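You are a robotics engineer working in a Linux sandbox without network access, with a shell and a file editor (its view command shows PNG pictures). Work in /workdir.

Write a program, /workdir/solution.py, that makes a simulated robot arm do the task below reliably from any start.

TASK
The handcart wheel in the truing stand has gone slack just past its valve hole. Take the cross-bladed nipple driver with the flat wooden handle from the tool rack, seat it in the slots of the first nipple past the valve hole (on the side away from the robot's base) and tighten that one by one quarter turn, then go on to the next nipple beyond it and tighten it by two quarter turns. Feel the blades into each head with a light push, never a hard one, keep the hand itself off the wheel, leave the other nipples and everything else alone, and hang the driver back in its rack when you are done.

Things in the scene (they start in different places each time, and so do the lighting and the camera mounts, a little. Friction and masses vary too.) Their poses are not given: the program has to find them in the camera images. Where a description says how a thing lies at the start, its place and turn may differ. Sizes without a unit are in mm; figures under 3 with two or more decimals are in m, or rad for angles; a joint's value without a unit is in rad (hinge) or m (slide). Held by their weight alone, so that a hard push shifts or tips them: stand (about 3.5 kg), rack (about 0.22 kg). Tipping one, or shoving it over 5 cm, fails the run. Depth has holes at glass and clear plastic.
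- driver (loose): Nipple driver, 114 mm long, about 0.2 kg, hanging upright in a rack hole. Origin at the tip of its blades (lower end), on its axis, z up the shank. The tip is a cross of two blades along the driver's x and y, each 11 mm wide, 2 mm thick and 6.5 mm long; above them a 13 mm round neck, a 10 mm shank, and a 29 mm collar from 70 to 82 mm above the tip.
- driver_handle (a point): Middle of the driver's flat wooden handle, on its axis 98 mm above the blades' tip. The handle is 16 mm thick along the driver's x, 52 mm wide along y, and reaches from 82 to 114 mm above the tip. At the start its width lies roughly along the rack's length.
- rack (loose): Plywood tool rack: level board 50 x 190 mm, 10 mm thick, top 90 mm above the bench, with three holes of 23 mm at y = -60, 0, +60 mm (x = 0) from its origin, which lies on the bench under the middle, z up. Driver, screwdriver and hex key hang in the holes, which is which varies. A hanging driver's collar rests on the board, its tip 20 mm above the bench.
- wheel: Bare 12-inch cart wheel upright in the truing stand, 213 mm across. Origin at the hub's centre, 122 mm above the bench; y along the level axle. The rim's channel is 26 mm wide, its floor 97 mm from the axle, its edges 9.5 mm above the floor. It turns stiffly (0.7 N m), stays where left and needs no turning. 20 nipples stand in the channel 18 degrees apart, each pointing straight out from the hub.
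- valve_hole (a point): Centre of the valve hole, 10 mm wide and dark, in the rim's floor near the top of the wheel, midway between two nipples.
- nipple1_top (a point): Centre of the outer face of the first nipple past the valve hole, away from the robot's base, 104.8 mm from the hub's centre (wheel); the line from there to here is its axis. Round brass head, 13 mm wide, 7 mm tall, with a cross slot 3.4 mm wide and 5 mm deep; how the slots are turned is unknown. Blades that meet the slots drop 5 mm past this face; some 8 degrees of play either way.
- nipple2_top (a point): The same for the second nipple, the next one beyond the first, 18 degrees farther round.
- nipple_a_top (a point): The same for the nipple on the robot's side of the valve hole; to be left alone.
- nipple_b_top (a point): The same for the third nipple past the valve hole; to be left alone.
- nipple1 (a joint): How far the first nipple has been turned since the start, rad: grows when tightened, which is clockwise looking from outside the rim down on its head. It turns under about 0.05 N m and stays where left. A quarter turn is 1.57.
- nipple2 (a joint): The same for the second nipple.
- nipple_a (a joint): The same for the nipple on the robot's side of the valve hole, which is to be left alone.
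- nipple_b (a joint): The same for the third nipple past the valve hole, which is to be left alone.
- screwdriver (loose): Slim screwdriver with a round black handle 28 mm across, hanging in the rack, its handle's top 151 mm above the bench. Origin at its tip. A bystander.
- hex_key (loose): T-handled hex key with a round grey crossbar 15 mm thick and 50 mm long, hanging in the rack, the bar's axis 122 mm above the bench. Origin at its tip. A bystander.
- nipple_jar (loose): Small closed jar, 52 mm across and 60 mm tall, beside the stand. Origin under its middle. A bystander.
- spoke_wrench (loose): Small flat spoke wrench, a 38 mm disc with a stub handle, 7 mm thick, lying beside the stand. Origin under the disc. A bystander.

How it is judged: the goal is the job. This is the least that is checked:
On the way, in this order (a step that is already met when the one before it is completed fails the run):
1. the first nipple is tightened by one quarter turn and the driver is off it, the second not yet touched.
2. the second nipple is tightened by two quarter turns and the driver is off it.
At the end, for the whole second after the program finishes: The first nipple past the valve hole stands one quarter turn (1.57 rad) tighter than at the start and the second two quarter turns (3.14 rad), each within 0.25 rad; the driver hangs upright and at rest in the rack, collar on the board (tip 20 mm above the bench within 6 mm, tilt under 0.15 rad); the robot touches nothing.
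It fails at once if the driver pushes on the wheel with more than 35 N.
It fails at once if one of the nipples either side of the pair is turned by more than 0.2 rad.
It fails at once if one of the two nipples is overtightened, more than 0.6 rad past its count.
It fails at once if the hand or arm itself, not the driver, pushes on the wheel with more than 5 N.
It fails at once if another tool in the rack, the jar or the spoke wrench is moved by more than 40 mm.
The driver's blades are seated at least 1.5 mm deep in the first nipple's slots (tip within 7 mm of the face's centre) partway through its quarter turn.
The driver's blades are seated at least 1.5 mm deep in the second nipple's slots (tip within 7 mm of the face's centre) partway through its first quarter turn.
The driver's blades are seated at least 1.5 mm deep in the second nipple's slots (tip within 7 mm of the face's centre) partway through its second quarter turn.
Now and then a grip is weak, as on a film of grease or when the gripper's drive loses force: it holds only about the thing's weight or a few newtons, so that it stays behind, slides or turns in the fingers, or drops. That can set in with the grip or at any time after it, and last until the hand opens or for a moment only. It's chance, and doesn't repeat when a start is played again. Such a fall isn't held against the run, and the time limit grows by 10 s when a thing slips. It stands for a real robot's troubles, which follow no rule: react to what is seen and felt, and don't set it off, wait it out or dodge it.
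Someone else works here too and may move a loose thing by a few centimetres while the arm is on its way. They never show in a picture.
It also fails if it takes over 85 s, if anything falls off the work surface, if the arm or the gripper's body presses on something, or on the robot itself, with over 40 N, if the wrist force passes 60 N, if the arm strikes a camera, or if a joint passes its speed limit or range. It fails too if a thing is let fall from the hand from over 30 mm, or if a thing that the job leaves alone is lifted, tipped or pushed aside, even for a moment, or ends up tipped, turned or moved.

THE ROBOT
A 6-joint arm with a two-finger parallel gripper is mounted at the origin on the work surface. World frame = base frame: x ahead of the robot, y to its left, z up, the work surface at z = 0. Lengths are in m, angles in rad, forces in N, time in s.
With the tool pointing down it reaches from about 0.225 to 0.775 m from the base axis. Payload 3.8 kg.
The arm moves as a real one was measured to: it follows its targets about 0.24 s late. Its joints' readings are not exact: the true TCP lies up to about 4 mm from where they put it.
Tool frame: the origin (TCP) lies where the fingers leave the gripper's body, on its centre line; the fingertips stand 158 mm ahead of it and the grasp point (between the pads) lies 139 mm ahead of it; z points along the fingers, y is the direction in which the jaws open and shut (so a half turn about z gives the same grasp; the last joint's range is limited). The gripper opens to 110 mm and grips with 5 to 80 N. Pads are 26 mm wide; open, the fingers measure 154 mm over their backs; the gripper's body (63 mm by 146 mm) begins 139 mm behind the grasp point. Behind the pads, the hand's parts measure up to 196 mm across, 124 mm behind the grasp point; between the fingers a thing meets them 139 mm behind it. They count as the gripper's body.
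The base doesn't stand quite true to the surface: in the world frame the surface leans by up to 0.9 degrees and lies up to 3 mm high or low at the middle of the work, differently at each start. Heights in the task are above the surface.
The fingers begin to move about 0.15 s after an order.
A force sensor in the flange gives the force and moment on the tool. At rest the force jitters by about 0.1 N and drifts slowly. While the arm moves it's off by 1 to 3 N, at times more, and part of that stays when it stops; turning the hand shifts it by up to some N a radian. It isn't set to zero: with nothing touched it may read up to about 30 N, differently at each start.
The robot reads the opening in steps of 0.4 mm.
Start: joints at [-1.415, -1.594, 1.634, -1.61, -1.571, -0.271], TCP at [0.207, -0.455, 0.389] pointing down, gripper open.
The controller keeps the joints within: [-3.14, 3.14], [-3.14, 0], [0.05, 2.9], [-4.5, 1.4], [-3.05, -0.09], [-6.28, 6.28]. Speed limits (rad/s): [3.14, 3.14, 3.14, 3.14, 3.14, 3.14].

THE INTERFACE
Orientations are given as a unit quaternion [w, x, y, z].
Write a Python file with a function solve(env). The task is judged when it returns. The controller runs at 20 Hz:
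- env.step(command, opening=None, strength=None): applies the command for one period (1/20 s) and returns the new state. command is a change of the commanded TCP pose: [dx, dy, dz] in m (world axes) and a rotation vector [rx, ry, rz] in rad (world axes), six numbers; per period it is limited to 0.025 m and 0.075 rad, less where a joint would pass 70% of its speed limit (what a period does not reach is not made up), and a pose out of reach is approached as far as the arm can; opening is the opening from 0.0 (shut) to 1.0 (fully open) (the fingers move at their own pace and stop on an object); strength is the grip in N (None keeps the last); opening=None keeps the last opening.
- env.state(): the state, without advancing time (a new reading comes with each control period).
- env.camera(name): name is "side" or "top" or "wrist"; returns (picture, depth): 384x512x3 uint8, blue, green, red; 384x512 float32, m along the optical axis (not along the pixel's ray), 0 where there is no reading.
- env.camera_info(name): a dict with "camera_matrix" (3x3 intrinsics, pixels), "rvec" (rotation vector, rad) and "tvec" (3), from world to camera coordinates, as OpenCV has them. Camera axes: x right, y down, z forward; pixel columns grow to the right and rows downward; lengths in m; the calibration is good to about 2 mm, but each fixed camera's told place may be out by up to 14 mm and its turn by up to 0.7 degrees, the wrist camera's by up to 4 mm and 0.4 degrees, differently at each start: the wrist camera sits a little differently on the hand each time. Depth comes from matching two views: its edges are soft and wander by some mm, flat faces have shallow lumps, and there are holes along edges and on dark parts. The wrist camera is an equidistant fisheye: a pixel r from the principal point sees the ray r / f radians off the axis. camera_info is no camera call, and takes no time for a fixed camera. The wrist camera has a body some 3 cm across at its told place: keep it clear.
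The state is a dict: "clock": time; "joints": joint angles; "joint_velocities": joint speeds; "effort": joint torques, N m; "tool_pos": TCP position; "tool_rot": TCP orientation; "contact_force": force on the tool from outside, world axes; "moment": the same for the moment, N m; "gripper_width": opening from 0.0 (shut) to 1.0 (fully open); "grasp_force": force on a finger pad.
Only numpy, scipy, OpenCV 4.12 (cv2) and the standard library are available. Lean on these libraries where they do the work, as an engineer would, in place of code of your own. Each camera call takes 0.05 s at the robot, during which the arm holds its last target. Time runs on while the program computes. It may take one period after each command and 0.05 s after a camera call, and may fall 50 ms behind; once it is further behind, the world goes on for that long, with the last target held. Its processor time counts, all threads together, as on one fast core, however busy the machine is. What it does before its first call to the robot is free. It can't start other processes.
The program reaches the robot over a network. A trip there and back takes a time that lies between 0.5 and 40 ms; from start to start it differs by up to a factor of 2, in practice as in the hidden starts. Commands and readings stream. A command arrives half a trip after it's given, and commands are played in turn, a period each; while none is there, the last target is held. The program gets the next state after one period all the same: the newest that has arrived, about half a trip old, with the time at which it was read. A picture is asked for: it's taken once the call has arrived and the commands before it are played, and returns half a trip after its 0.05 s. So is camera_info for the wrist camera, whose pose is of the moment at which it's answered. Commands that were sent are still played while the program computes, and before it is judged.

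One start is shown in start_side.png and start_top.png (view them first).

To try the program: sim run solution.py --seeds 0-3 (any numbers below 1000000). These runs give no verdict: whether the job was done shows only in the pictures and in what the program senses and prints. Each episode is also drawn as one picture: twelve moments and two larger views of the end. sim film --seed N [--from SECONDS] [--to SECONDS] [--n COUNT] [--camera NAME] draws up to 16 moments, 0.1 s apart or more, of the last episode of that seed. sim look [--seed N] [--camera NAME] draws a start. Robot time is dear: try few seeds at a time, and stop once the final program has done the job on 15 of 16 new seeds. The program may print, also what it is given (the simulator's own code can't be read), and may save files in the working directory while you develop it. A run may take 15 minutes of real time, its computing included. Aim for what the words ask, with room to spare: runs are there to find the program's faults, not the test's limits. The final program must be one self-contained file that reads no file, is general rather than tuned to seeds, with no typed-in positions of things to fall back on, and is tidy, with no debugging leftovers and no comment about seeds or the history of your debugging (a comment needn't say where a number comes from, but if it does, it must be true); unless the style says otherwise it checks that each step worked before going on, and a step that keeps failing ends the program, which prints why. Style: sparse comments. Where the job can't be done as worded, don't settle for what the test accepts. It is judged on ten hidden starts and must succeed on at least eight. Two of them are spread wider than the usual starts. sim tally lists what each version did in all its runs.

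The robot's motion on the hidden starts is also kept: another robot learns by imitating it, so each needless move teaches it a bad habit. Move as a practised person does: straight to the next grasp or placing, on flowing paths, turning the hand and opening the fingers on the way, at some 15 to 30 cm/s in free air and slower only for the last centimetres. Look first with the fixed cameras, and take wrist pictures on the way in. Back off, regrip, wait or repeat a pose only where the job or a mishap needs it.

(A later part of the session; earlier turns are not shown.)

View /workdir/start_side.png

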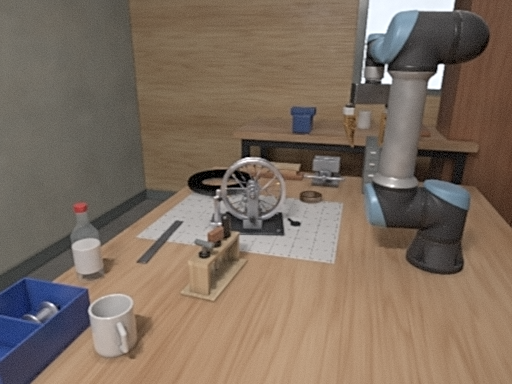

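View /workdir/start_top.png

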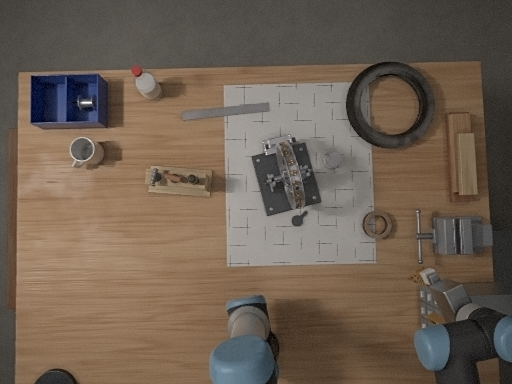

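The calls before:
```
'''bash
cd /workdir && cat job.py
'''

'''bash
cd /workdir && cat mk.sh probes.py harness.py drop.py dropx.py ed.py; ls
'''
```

```text
class Job:
    def __init__(self, env):
        self.arm = Arm(env)
        self.wheel_guess, (centre, angle) = survey(env)
        self.scene = Scene(self.arm)
        # Of the two equal grasps, the one that leaves the last joint most room to tighten.
        self.hook = turned_near(pose(np.r_[centre, HANG_HEIGHT], UP, angle), 1.5 * np.pi, np.pi)
        self.rack_yaw = self.hook[5]
        self.hold = self.first = self.last_shot = None
        self.slots_at_start, self.turned, self.in_doubt = {}, defaultdict(float), set()

    def camera_near(self, point, distance):
        position, rot = hand_of(self.arm.state)
        return norm((position + rot.apply(self.scene.mount))[:2] - point[:2]) < distance

    def over_wheel(self, yaw):
        """A pose that puts the camera over the top of the wheel."""
        centre, angle = self.wheel_guess
        x = pose(np.r_[centre, OVER_WHEEL + 0.01] - 0.015 * heading(angle), UP, yaw)
        position, rot = self.arm.hand_at(x)
        x[:2] += x[:2] - (position + rot.apply(self.scene.mount))[:2]
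        return x

    def feel(self, zero, axis):
        """Push along the axis and side force at the tip; the moment gives the quieter side force."""
        wrench = self.arm.wrench() - zero
        return wrench[:3] @ axis, np.cross(axis, wrench[3:]) / SENSOR_TO_TIP

    def look(self):
        """A wrist picture, which also checks the hold on the driver and updates the work frame."""
        shot = Shot(self.arm)
        if not self.hold.watch(shot):
            raise Slip("the driver has moved in the fingers")
        if self.camera_near(self.wheel_guess[0], 0.2):
            self.scene.watch_wheel(shot)
        self.arm.set_frame(*self.hold.frame())
        return shot

    def spot_driver(self):
        """Update the hanging driver's pose; returns how far it jumped, or None if it isn't seen."""
        self.last_shot = Shot(self.arm)
        found = self.scene.find_handle(self.last_shot, self.hook)
        if found is None:
            return None
        found = turned_near(found, self.hook[5], np.pi)
        jump = norm(found[:2] - self.hook[:2])
        self.hook = found if jump > 0.003 else 0.6 * self.hook + 0.4 * found
        return jump

    def wheel_is_read(self):
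        self.first = self.scene.first_nipple()
        return self.first is not None and all(len(self.scene.slot_votes[self.first + i]) > 1 for i in (0, 1))

    def read_wheel(self):
        """Head for the rack by way of the wheel, reading valve hole and slots in passing."""
        arm, wheel = self.arm, self.wheel_guess[0]
        before, after = norm(wheel - arm.x[:2]), norm(self.hook[:2] - wheel)
        over = self.over_wheel(arm.x[5] + (self.hook[5] - arm.x[5]) * before / (before + after))
        passed = False
        for k, leg in enumerate(arm.glide(lambda: [over, raised(self.hook, GRIP_AT + 0.09)], [0.23, 0.2])):
            if k >= 13 and self.scene.grip_y is None:
                self.scene.sight_fingers(Shot(arm))
            elif self.camera_near(wheel, 0.13):
                passed = True
                if k % 2 == 0:
                    self.scene.watch_wheel(Shot(arm), self.wheel_guess)
            elif passed and leg == 1:
                break
        if self.scene.grip_y is None:
            raise Failure("the wrist camera does not show the fingers")
        for shift in (0.0, -0.04, 0.04, None):
            if self.wheel_is_read():
                return
            if shift is None:
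                raise Failure("the valve hole and the slots cannot be made out")
            arm.go([over + np.r_[shift * heading(self.wheel_guess[1]), 0, 0, 0]], 0.15)
            for _ in range(3):
                arm.hold(0.15)
                self.scene.watch_wheel(Shot(arm), self.wheel_guess)

    def reach_for_driver(self):
        """Bring the open fingers round the handle, tracking it on the way; False if it isn't there."""
        arm = self.arm
        stages = [(0.085, 0.22), (0.04, 0.14), (0.0, 0.075)]
        if norm(arm.x[:2] - self.hook[:2]) < 0.006:
            stages = stages[-1:]
        seen, last = False, len(stages) - 1
        for k, leg in enumerate(arm.glide(lambda: [raised(self.hook, GRIP_AT + h) for h, _ in stages], [v for _, v in stages])):
            if k % 3 == 0 and self.camera_near(self.hook, 0.2):
                jump = self.spot_driver()
                seen |= jump is not None
                if leg > 0 and (not seen or (jump or 0) > (0.008 if leg == last else 0.02)):
                    return False
        arm.settle(0.0015)
        return self.spot_driver() is not None and norm(raised(self.hook, GRIP_AT)[:3] - arm.x[:3]) < 0.003

    def use_fingertips(self):
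        self.arm.set_frame(np.array([-0.002, 0, FINGERTIP + self.scene.s[2] / 2]), Rot.from_rotvec([0, GRIP_LEAN, 0]))

    def close(self):
        self.arm.grip(0, GRIP_FORCE)
        widths = []
        while len(widths) < 25 and not (len(widths) > 5 and widths[-3] - widths[-1] < 0.0005):
            self.arm.step()
            widths.append(self.arm.width)

    def pick(self):
        arm, scene = self.arm, self.scene
        for _ in range(TRIES):
            self.use_fingertips()
            arm.grip(OPEN if abs(wrap(self.hook[5] - self.rack_yaw, np.pi)) < 0.6 else OPEN_AMONG_TOOLS)
            if self.reach_for_driver():
                origin, axes = scene.camera(self.last_shot)
                middle = scene.mount + scene.mount_rot @ ((raised(self.hook, HANDLE_MIDDLE)[:3] - origin) @ axes)
                self.hold = Hold(scene, np.r_[middle[0], scene.grip_y, middle[2], GRIP_LEAN])
                self.hold.gauge(self.last_shot)
                self.close()
                if self.has_handle() and self.is_firm() and self.hold.watch(Shot(arm)):
                    arm.set_frame(*self.hold.frame())
                    return
                self.let_go()
            elif arm.x[2] < HANG_HEIGHT + GRIP_AT + 0.05:
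                arm.go([np.r_[arm.x[:2], HANG_HEIGHT + GRIP_AT + 0.07, arm.x[3:]]], 0.15)
        raise Failure("the driver cannot be taken from the rack")

    def has_handle(self):
        return -0.009 < self.arm.width - self.hold.thick < 0.004

    def is_firm(self):
        return self.arm.state["grasp_force"] > 0.7 * GRIP_FORCE

    def guard_handle(self):
        if not self.has_handle():
            raise Slip("the fingers have lost the handle")

    def guard_grip(self):
        self.guard_handle()
        if not self.is_firm():
            raise Slip("the grip has gone weak")

    def seat(self, index):
        slots = self.slots_at_start.get(index, self.scene.slot_angle(index)) - self.turned[index]
        return self.scene.seat(index, slots)

    def plan_stroke(self, index, angle):
        """Yaw to start from and angle to turn in one go, sparing the arm's reach and needless turning."""
        arm, seat, options = self.arm, self.seat(index), []
        base = np.arctan2(seat[1], seat[0]) - 0.25
        for stroke in {angle, angle - QUARTER if angle > 1.3 * QUARTER else angle}:
            for yaw in turned_near(seat, arm.x[5], QUARTER)[5] + QUARTER * np.arange(-2, 3):
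                sweep = np.linspace(yaw, yaw - stroke - PLAY, 5)
                if np.abs(base + np.pi - sweep).max() < 5.7:
                    excess = max(posture(*arm.hand_at(np.r_[seat[:5], y]))[0] for y in sweep) - MAX_STRETCH
                    options.append((abs(yaw - arm.x[5]) + 3 * (stroke < angle) + 150 * max(excess + 0.004, 0), yaw, stroke))
        return min(options)[1:]

    def way_out(self):
        """Poses and speeds that lift the tip clear of the rack or the nipple it is at."""
        x = self.arm.x
        if norm(x[:2] - self.hook[:2]) < 0.03 and x[2] < self.hook[2] + OVER_TOOLS:
            above = [np.r_[x[:2] + (h + self.hook[2] - x[2]) * axis_of(self.hook)[:2], self.hook[2] + h, x[3:]]
                     for h in (OVER_BOARD, OVER_TOOLS) if self.hook[2] + h > x[2] + 0.01]
            return above, [0.16, 0.25][:len(above)]
        clearance = norm(x[:3] - self.scene.s[self.scene.HUB]) - FACE_R
        if clearance < 0.008:
            return [raised(x, 0.013 - clearance) + [0, 0, 0, 0, 0, PLAY / 3]], [0.06]
        return [], []

    def beside_wheel(self, near, far):
        """A pose above the wheel's height on the way between a nipple and a far place."""
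        via = 0.72 * near + 0.28 * far
        via[:3] = *(near[:2] + min(0.08, 0.4 * norm(far[:2] - near[:2])) * unit(far[:2] - near[:2])), OVER_WHEEL
        return via

    def approach(self, index, yaw, height=0.004):
        """Bring the blades just over a nipple, in line with its slots."""
        arm = self.arm
        arm.guard = self.guard_grip

        def seat():
            return turned_near(self.seat(index), yaw, QUARTER)

        lead, speeds = self.way_out()
        start = lead[-1] if lead else arm.x
        if norm(start[:2] - seat()[:2]) > 0.1:
            lead, speeds, above = lead + [self.beside_wheel(seat(), start)], speeds + [0.28, 0.17, 0.06], 0.022
        else:
            speeds, above = speeds + [0.09, 0.04], 0.008
        for k, _ in enumerate(arm.glide(lambda: [*lead, raised(seat(), height + above), raised(seat(), height)], speeds)):
            if k % 4 == 3:
                self.look()
        arm.settle(0.0012)
        self.look()
        return seat()

    def insert(self, seat):
        """Feel the blades into the slots; returns the depth of the bottom, or None if they won't go."""
        arm = self.arm
        axis, across = axis_of(seat), rotation(seat).as_matrix()[:, :2]
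        zero = arm.wrench(2)
        shift, swept, face, deepest = np.zeros(3), 0.0, None, -1.0
        for k in range(170):
            push, side = self.feel(zero, axis)
            depth = (seat[:3] - arm.actual[:3]) @ axis
            if depth > 0.003 and push > 2.5:
                return depth - push / 10000
            if depth > 0.0075 or norm(side) > 5 or push > 15:
                break
            if face is None and push > 2:
                # An error of range lies along the camera's line of sight, so it has a sideways part.
                face, sight = depth, unit(hand_of(arm.state)[1].apply(self.scene.mount - arm.offset))
                shift -= np.clip(depth - 0.0003, -0.002, 0.002) * (sight / (sight @ axis) - axis)
            if face is not None and depth < face + 0.0007 and push > 1.5:
                swept += 0.00022
            elif depth > -0.001:
                shift += 0.00008 * side
            angle = np.sqrt(4 * np.pi * swept / 0.0009)
            spiral = across @ heading(angle)[:2] * 0.0009 * angle / (2 * np.pi)
            if norm(spiral) > 0.0024:
                break
            if face is not None and depth > max(face, deepest) + 0.002:
                deepest = depth
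                self.look()
            lead = np.clip(((4.5 if face is not None and depth < face + 0.0007 else 7) - push) / 4500, -0.002, 0.0016)
            arm.step(np.r_[seat[:3] + shift + spiral - (depth + lead) * axis, seat[3:]])
        return None

    def is_seated(self, index):
        """Whether the tip, as the camera last saw it, is down in the middle of a nipple."""
        along, across, out = (self.arm.actual[:3] - self.scene.on_wheel(index, FACE_R)) @ self.scene.nipple_axes(index)
        return np.hypot(along, across) < 0.003 and -0.0075 < out < -0.002

    def turn(self, index, seat, depth, stroke):
        """Take up the play and tighten by stroke, more slowly where the elbow has to swing fast."""
        arm = self.arm
        start = np.r_[arm.actual[:3], seat[3:]]
        start = raised(start, (seat[:3] - start[:3]) @ axis_of(seat) - depth + 0.0007)
        angles = np.linspace(0, stroke + PLAY, 17)
        elbow = [posture(*arm.hand_at(arm.within_reach(start - [0, 0, 0, 0, 0, a])))[1][2] for a in angles]
        spans = np.maximum(angles[1] / 1.15, np.abs(np.diff(elbow)) / 0.45)
        spans[[0, -1]] += 0.12
        times = np.r_[0, np.cumsum(spans)]
        before, arm.guard = self.turned[index], self.guard_handle
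        try:
            for t in np.arange(DT, times[-1] + DT, DT):
                arm.step(start - [0, 0, 0, 0, 0, np.interp(t, times, angles)])
            for _ in range(20):
                if arm.actual[5] - arm.x[5] < 0.025:
                    break
                arm.step()
            self.scene.watch_wheel(self.track())
            if not self.is_seated(index):
                raise Slip("the blades have left the slots")
        except Slip:
            self.in_doubt.add(index)
            self.scene.slot_votes[index].clear()
            raise
        finally:
            self.turned[index] = before + max(start[5] - arm.actual[5] - PLAY, 0)
        self.turned[index] = before + stroke

    def reread(self, index):
        """After a broken-off turn, see from the slots how far the nipple did go."""
        self.approach(index, self.plan_stroke(index, QUARTER)[0], 0.05)
        self.look()
        if not self.scene.slot_votes[index]:
            raise Failure("the slots cannot be made out")
        seen = self.slots_at_start[index] - self.scene.slot_angle(index)
        self.turned[index] += wrap(seen - self.turned[index], QUARTER)
        self.in_doubt.discard(index)

    def tighten(self, index, angle):
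        misses = 0
        if index in self.in_doubt:
            self.reread(index)
        while angle - self.turned[index] > TURN_TOLERANCE:
            yaw, stroke = self.plan_stroke(index, angle - self.turned[index])
            seat = self.approach(index, yaw)
            self.slots_at_start.setdefault(index, self.scene.slot_angle(index))
            depth = self.insert(seat + [0, 0, 0, 0, 0, (0, 0.06, -0.06, 0)[misses]])
            self.look()
            if depth is not None and self.is_seated(index):
                self.turn(index, seat, depth, stroke)
                continue
            misses += 1
            if misses == TRIES:
                raise Failure("the blades will not go into the slots")

    def track(self):
        """A wrist picture in which a driver that has shifted is followed rather than given up."""
        shot = Shot(self.arm)
        if not self.hold.watch(shot):
            hold = self.hold.refind(shot)
            if hold is None:
                raise Slip("the driver is gone from the fingers")
            self.hold = hold
        self.arm.set_frame(*self.hold.frame())
        return shot

    def carry_to_rack(self):
        arm = self.arm
        self.hook[5] = self.rack_yaw
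        self.hook = turned_near(self.hook, np.clip(arm.x[5], -0.8, 7), np.pi)
        lead, speeds = self.way_out()
        start = lead[-1] if lead else arm.x
        if norm(start[:2] - self.wheel_guess[0]) < 0.1:
            lead, speeds = lead + [self.beside_wheel(start, self.hook)], speeds + [0.18]
        for k, _ in enumerate(arm.glide(lambda: [*lead, raised(self.hook, OVER_TOOLS), raised(self.hook, 0.078)], speeds + [0.27, 0.12])):
            if k % 3 == 2:
                shot = self.track()
                hole = self.scene.find_hole(shot, self.hook) if norm(arm.x[:2] - self.hook[:2]) < 0.3 else None
                if hole is not None:
                    self.hook[:3] += (hole - self.hook[:3]) * (0.5 if norm(hole - self.hook[:3]) < 0.003 else 1)
        arm.settle(0.004)

    def lower_into_hole(self):
        """Lower the driver until its collar rests on the board; False if it catches on the way."""
        arm, axis = self.arm, axis_of(self.hook)
        zero = arm.wrench(2)
        for _ in range(120):
            push, height = self.feel(zero, axis)[0], (arm.actual[:3] - self.hook[:3]) @ axis
            if push > (2.5 if height < 0.006 or height > 0.064 else 5) or height < -0.004:
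                arm.step(raised(self.hook, height))
                return height < 0.006
            lead = 0.005 if height > 0.067 else np.clip(0.7 * height, 0.002, 0.028)
            arm.step(raised(self.hook, max(height - lead, (arm.x[:3] - self.hook[:3]) @ axis - 0.006)))
        return False

    def hang(self):
        arm = self.arm
        arm.guard = self.guard_handle
        for _ in range(TRIES):
            if norm(arm.x[:2] - self.hook[:2]) > 0.008 or arm.x[2] > self.hook[2] + 0.07:
                self.carry_to_rack()
            if self.lower_into_hole():
                return self.let_go()
            arm.go([raised(arm.x, self.hook[2] + 0.13 - arm.x[2])], 0.12)
        raise Failure("the driver will not go into its hole")

    def let_go(self):
        arm = self.arm
        opening = max(OPEN_AMONG_TOOLS, self.hold.thick + 0.014)
        arm.guard = self.hold = None
        arm.grip(opening)
        for _ in range(20):
            arm.step()
            if arm.width > opening - 0.009:
                break
        arm.set_frame(FINGERTIP * UP, Rot.identity())

    def look_for_fallen(self):
        """Search the bench from above, starting where the hand is."""
        arm, (wheel, angle) = self.arm, self.wheel_guess
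        along, across = heading(angle)[:2], heading(angle + QUARTER)[:2]
        places = [wheel + 0.18 * across, 0.85 * self.hook[:2], wheel - 0.17 * along, wheel - 0.15 * across]
        aside = rotation(pose(UP, UP, arm.x[5])).apply(self.scene.mount)[:2]
        for place in [arm.x[:2], *(np.array(places) - aside / 2)]:
            x = pose(np.r_[place, OVER_WHEEL + 0.02], UP, arm.x[5])
            arm.go([np.r_[arm.x[:2], x[2], arm.x[3:]]] * int(arm.x[2] < OVER_WHEEL) + [x], 0.22)
            arm.settle(0.004)
            found = self.scene.find_fallen(Shot(arm))
            if found:
                return found
        raise Failure("the driver has fallen and is not to be seen")

    def plan_pickup(self, middle, axes, things):
        """Fingertip pose, swing and handle size for a grasp of the lying driver from behind its handle."""
        arm, scene, rod = self.arm, self.scene, axes[:, 2]
        jaws, thick = min((axes[:, 0], HANDLE_WIDTH), (axes[:, 1], HANDLE_THICK), key=lambda side: abs(side[0][2]))
        level = unit(np.cross(UP, rod))
        jaws = unit(level + np.clip(jaws[2] * np.sign(jaws @ level), -0.15, 0.15) * np.cross(rod, level))
        rim = scene.s[scene.HUB] + np.array([r * scene.nipple_axes(i / 4)[:, 2] for i in range(80) for r in (0.09, 0.11, 0.115)])
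        for swing in np.radians([-56, -63, -48, -85, -100, -115]):
            fingers = np.cos(swing) * rod + np.sin(swing) * np.cross(rod, jaws)
            rot = Rot.from_matrix(np.c_[np.cross(jaws, fingers), jaws, fingers])
            tips = middle + 0.006 * fingers
            lowest = (tips - scene.s[scene.HUB]) @ normal_of(scene.s[scene.SLOPE]) + HUB_HEIGHT
            lowest -= 0.013 * abs(np.cross(jaws, fingers)[2]) + (thick / 2 + 0.012) * abs(jaws[2])
            tips[2] += max(0.003 - lowest, 0)
            position = tips - FINGERTIP * fingers
            in_reach = 0.3 < posture(position, rot)[0] < MAX_STRETCH and norm((position - WRIST_TO_TCP * fingers)[:2]) > 0.22
            if in_reach and not strikes_hand(np.r_[things, rim, rim], position, rot, thick + 0.018):
                x = arm.pose_of(position, rot)
                return turned_near(x, np.clip(x[5], 0.9, 4.7), 2 * np.pi), swing, thick
        raise Failure("the driver has fallen where the hand cannot get at it")

    def touch_down(self, poses, speeds):
        """Go through the poses, but stop short on meeting something."""
        arm, zero = self.arm, self.arm.wrench(2)
        for _ in arm.glide(lambda: poses, speeds):
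            if self.feel(zero, UP)[0] > 5:
                arm.step(raised(arm.actual, 0.002))
                break
        arm.hold(0.25)

    def pick_up_fallen(self):
        """True if the fallen driver is in the hand in a way that it can be hung up."""
        arm = self.arm
        grasp, _, thick = self.plan_pickup(*self.look_for_fallen())
        arm.grip(thick + 0.018)
        above = raised(grasp, 0.14)
        arm.go([np.r_[above[:2], arm.x[2], above[3:]], above, raised(grasp, 0.06)], [0.22, 0.22, 0.14])
        arm.settle(0.002)
        found = self.scene.find_fallen(Shot(arm))
        if found is None:
            return False
        grasp, swing, thick = self.plan_pickup(*found)
        self.touch_down([raised(grasp, 0.035), raised(grasp, 0.008), grasp], [0.08, 0.06, 0.014])
        position, rot = hand_of(arm.state)
        middle = rot.inv().apply(found[0] - position) - self.scene.s[self.scene.MOUNT_SHIFT]
        self.hold = Hold(self.scene, np.r_[middle[0], self.scene.grip_y, middle[2], swing], thick)
        self.close()
        if self.has_handle() and self.is_firm():
            if swing > STEEPEST_HANG:
                return True
            self.lay_in_the_open(found[1][:, 2])
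        self.let_go()
        arm.go([raised(arm.x, 0.12)], 0.18)
        return False

    def lay_in_the_open(self, rod):
        """Put a driver that could only be taken from above where there is room to take it from behind."""
        arm, start = self.arm, self.arm.x
        turn = wrap(self.rack_yaw - np.arctan2(rod[1], rod[0]))
        spot = self.hook[:3] - 0.17 * heading(self.rack_yaw + QUARTER) - 0.05 * heading(self.rack_yaw)
        down = pose(spot - 0.008 * UP, matrix(turn * UP) @ axis_of(start), start[5] + turn)
        arm.go([raised(start, 0.1), np.r_[raised(start, 0.1)[:2], OVER_WHEEL + 0.02, start[3:]],
                np.r_[down[:2], OVER_WHEEL, down[3:]], np.r_[down[:2], down[2] + 0.016, down[3:]]], [0.15, 0.25, 0.22, 0.2])
        arm.settle(0.003)
        self.touch_down([down], 0.016)

    def retrieve(self):
        """Get a driver that has left the fingers back into the rack."""
        arm = self.arm
        arm.hold(0.4)
        if self.camera_near(self.hook, 0.2) and self.spot_driver() is not None:
            return
        self.scene.doubt_wheel()
        if not any(self.pick_up_fallen() for _ in range(3)):
            raise Failure("the fallen driver cannot be picked up")

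        # Stand the driver upright in free air, the hand leaning away from the wheel's side of the rack.
        arm.guard = self.guard_handle
        out, swing = raised(arm.x, 0.12), self.hold.seating[3]
        yaw = turned_near(np.r_[self.hook[:5], self.rack_yaw], np.clip(out[5], -0.8, 7), 2 * np.pi)[5]
        upright = pose(np.r_[self.hook[:2] - 0.05 * unit(self.hook[:2]) + 0.1 * heading(yaw)[:2], 0.36],
                       np.cos(swing) * UP + np.sin(swing) * heading(yaw), yaw)
        arm.go([np.r_[arm.x[:3] + 0.015 * UP, arm.x[3:]], out, np.r_[out[:2], 0.33, out[3:]], upright], [0.06, 0.18, 0.25, 0.22])
        self.track()
        across = self.hold.thick == HANDLE_WIDTH
        self.hang()
        arm.go([raised(arm.x, 0.04), raised(arm.x, 0.07) + [0, 0, 0.05, 0, 0, 0]], [0.1, 0.18])
        self.hook[5] += QUARTER * across

    def recover(self, may_go_on):
        """After a slip, go on if the grip is sound again; else get the driver back into the rack."""
        arm = self.arm
        arm.guard = None
        arm.step(arm.x + 0.5 * DT * arm.v)
        hold = self.hold.refind(Shot(arm)) if self.has_handle() else None
        if hold is None and self.has_handle():
            arm.hold(0.3)
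            hold = self.hold.refind(Shot(arm))
        if hold is None:
            self.let_go()
            return self.retrieve()
        self.hold = hold
        arm.set_frame(*self.hold.frame())
        _, _, height, swing = self.hold.seating
        if not (may_go_on and self.is_firm() and abs(height - 0.15) < 0.007 and -0.15 < swing - GRIP_LEAN < 0.07):
            self.hang()

    def run(self):
        arm, counts = self.arm, (1, 2)
        arm.grip(OPEN)
        self.read_wheel()
        slipped, slips = False, 0
        for _ in range(5 * TRIES):
            left = [(self.first + i, n * QUARTER) for i, n in enumerate(counts)
                    if self.first + i in self.in_doubt or n * QUARTER - self.turned[self.first + i] > TURN_TOLERANCE]
            try:
                if slipped:
                    slipped = False
                    self.recover(may_go_on=slips == 1)
                elif left and self.hold is None:
                    self.pick()
                    slips = 0
                elif left:
                    self.tighten(*left[0])
                elif self.hold is not None:
                    self.hang()
                else:
                    break
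            except Slip as slip:
                print(slip)
                slipped, slips = True, slips + 1
        else:
            raise Failure("the driver keeps slipping")
        self.use_fingertips()
        arm.go([raised(self.hook, max(GRIP_AT + 0.06, arm.x[2] - self.hook[2]))], 0.15)
        if self.spot_driver() is None:
            raise Failure("the driver is not seen hanging in the rack")


def solve(env):
    try:
        Job(env).run()
    except Failure as failure:
        print(f"stopped: {failure}")
```

```text
cat head.py job.py > solution.py; cat solution.py probes.py harness.py > dev.py

np.set_printoptions(precision=2,suppress=True,linewidth=200)
DBG=[];J={}
def _say(*a): print('%.2f'%J['job'].arm.state['clock'],*[round(float(x),2) if isinstance(x,(float,np.floating)) else x for x in a])
def _wrap(cls,name,after):
    f=getattr(cls,name)
    def g(self,*a,**k):
        if cls is Job: J['job']=self
        try: r=f(self,*a,**k)
        except (Slip,Failure) as e:
            if cls is Job and name!='run': _say('  !',name,repr(e))
            raise
        after(self,r,*a); return r
    setattr(cls,name,g)
def _tiperr(s,i): return rotation(s.arm.actual).inv().apply(s.arm.actual[:3]-s.scene.on_wheel(i,FACE_R))*1e3
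_wrap(Job,'run',lambda s,r:_say('DONE'))
_wrap(Job,'read_wheel',lambda s,r:_say('wheel',s.scene.s[6:9],'first',s.first,'lean2 %.0f'%np.degrees(s.scene.s[12]+(s.first+1)*PITCH),'gaps',[(len(v),round(float(np.median(v)),2)) for k,v in sorted(s.scene.gap_shade.items())],'votes',[len(s.scene.slot_votes[s.first+i]) for i in (0,1)]))
_wrap(Job,'reach_for_driver',lambda s,r:r or _say('reach failed',s.hook))
_wrap(Job,'pick',lambda s,r:(J.__setitem__('hook',s.hook.copy()),_say('pick',s.hook[[0,1,5]],'seating',s.hold.seating*1e3,(s.hold.dbg[0]-s.hold.seating)*1e3,s.hold.dbg[1],'bias',s.hold.depth_bias*1e3,'w',s.arm.width*1e3,s.arm.state['grasp_force'])))
_wrap(Job,'approach',lambda s,r,*a:_say('hover mount',s.scene.s[:3]*1e3,'tip',s.arm.offset*1e3,'shift',s.hold.shift,'yaw',r[5],'mis',np.degrees(norm(s.arm.x[3:5]-r[3:5]))))
_wrap(Job,'insert',lambda s,r,seat:_say('insert',r and r*1e3,'at',rotation(seat).inv().apply(s.arm.actual[:3]-seat[:3])*1e3))
_wrap(Job,'turn',lambda s,r,i,*a:_say('turned err',_tiperr(s,i),'mount',s.scene.s[:3]*1e3))
_wrap(Job,'carry_to_rack',lambda s,r:_say('hole',(s.hook[:3]-J['hook'][:3])*1e3))
_wrap(Job,'lower_into_hole',lambda s,r:_say('lowered',r,(s.arm.actual[:3]-s.hook[:3])*1e3))
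_wrap(Job,'recover',lambda s,r,*a:_say('recovered'))
_wrap(Job,'reread',lambda s,r,i:_say('reread',s.turned[i]))
_wrap(Hold,'watch',lambda s,r,shot:(DBG.append((J['job'].arm.state['clock'],*s.dbg)),r or _say('  moved',(s.dbg[0]-s.seating)*1e3,s.dbg[1:],'w',J['job'].arm.width*1e3,J['job'].arm.state['grasp_force'])))
_wrap(Hold,'refind',lambda s,r,shot:_say('  refind',r and r.seating*1e3))
_wrap(Scene,'find_hole',lambda s,r,shot,near:J.setdefault('holes',[]).append(None if r is None else np.round((r-J['hook'][:3])[:2]*1e3,1).tolist()))
def _verify(env):
    # development only: look at the wheel afterwards and compare the slots' angles
    j=J['job'];sc=j.scene;arm=j.arm;print('holes',J.get('holes'))
    if j.hold is not None or j.first is None: return
    old={i:j.slots_at_start.get(i,sc.slot_angle(i)) for i in range(j.first-1,j.first+3)};sc.slot_votes.clear()
    arm.go([np.r_[arm.x[:2],.27,arm.x[3:]],j.over_wheel(arm.x[5])],.3)
    for _ in range(3): arm.hold(.15);sc.watch_wheel(Shot(arm))
    print('VERIFY slot change deg (a,1,2,b)',[round(float(np.degrees(wrap(old[i]-sc.slot_angle(i),QUARTER))),1) if sc.slot_votes[i] else None for i in old],'counted',{k:round(v,2) for k,v in j.turned.items()})

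_wrap(Scene,'find_fallen',lambda s,r,shot:_say('fallen',r and (r[0],r[1][2],r[1][:,2])))
_wrap(Job,'plan_pickup',lambda s,r,*a:_say('plan pickup',r))
_wrap(Job,'pick_up_fallen',lambda s,r:_say('picked up',r,s.arm.width*1e3,s.hold and s.hold.seating*1e3))

import pickle as _pk, time as _t, traceback as _tb
_solve = solve
class _Env:
    def __init__(s, e): s.e=e; s.log=[]; s.pics=[]; s.infos={}; s.cp=None; s.marks=[]
    def state(s):
        r=s.e.state()
        if s.cp is None: s.cp=r['tool_pos'].copy(); s.cr=Rot.from_quat(r['tool_rot'],scalar_first=True); s.first=r
        return r
    def step(s,c,o=None,st=None):
        r=s.e.step(c,o,st); s.cp=s.cp+c[:3]; s.cr=Rot.from_rotvec(c[3:])*s.cr
        s.log.append(dict(r,cp=s.cp,cq=s.cr.as_quat(scalar_first=True),o=o)); return r
    def camera(s,n):
        r=s.e.camera(n); s.pics.append(dict(name=n,im=r,s1=s.e.state())); return r
    def camera_info(s,n):
        r=s.e.camera_info(n); s.infos[n]=r; return r
def solve(env):
    e=_Env(env)
    try: _solve(e); _verify(e)
    except Exception: print(_tb.format_exc())
    key='%d'%(abs(e.infos['top']['tvec'][0])*1e6)
    print('KEY',key)
    w=[(round(s['clock'],2),round(s['grasp_force'])) for s in e.log if s['o']==0 and 0.5<s['grasp_force']<60 and s['gripper_width']<.16]
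    if len(w)>1: print('WEAK',w[0],w[len(w)//2],w[-1],len(w))
    pics=[dict(p,im=(p['im'][0],(p['im'][1]*20000).clip(0,65535).astype('u2'))) for p in e.pics]
    _pk.dump(dict(log=e.log,infos=e.infos,first=e.first,dbg=globals().get('DBG'),n=len(pics)),open('/workdir/data/run_%s.pkl'%key,'wb'))
    for i in range(0,len(pics),60): _pk.dump(pics[i:i+60],open('/workdir/data/pic_%s_%d.pkl'%(key,i//60),'wb'))

_step=_Env.step
def _dropstep(s,c,o=None,st=None):
    if not hasattr(s,'t0'): s.t0=None;s.over=False;s.delay=DELAYS[int(abs(s.infos['top']['tvec'][0])*1e6)%len(DELAYS)]
    t=s.log[-1]['clock'] if s.log else 0
    if o==0 and s.t0 is None: s.t0=t
    if s.t0 is not None and not s.over and t>s.t0+s.delay:
        if o!=0 or t>s.t0+s.delay+0.35: s.over=True;print('%.2f DROPPED'%t)
        else:
            r=_step(s,c,0.0175/0.11,st); return dict(r,grasp_force=80.0)
    return _step(s,c,o,st)
_Env.step=_dropstep
DELAYS=[1.9,2.4,3.0,3.6,2.1]
def sub(path,*pairs):
    s=open(path).read()
    for a,b in zip(pairs[::2],pairs[1::2]):
        assert s.count(a)==1,(s.count(a),a)
        s=s.replace(a,b)
    open(path,'w').write(s)
base.py
c1.py
cap.py
data
dev.py
dev2.py
drop.py
dropx.py
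ed.py
ex1.py
harness.py
head.py
hold.py
job.py
ld.py
lib.py
mk.sh
pics
pl.py
plot.py
probes.py
r1.py
rp.py
solution.py
sp.py
start_side.png
start_top.png
survey.py
task.py
task1.py
task_x.py
v.py
w1.py
```

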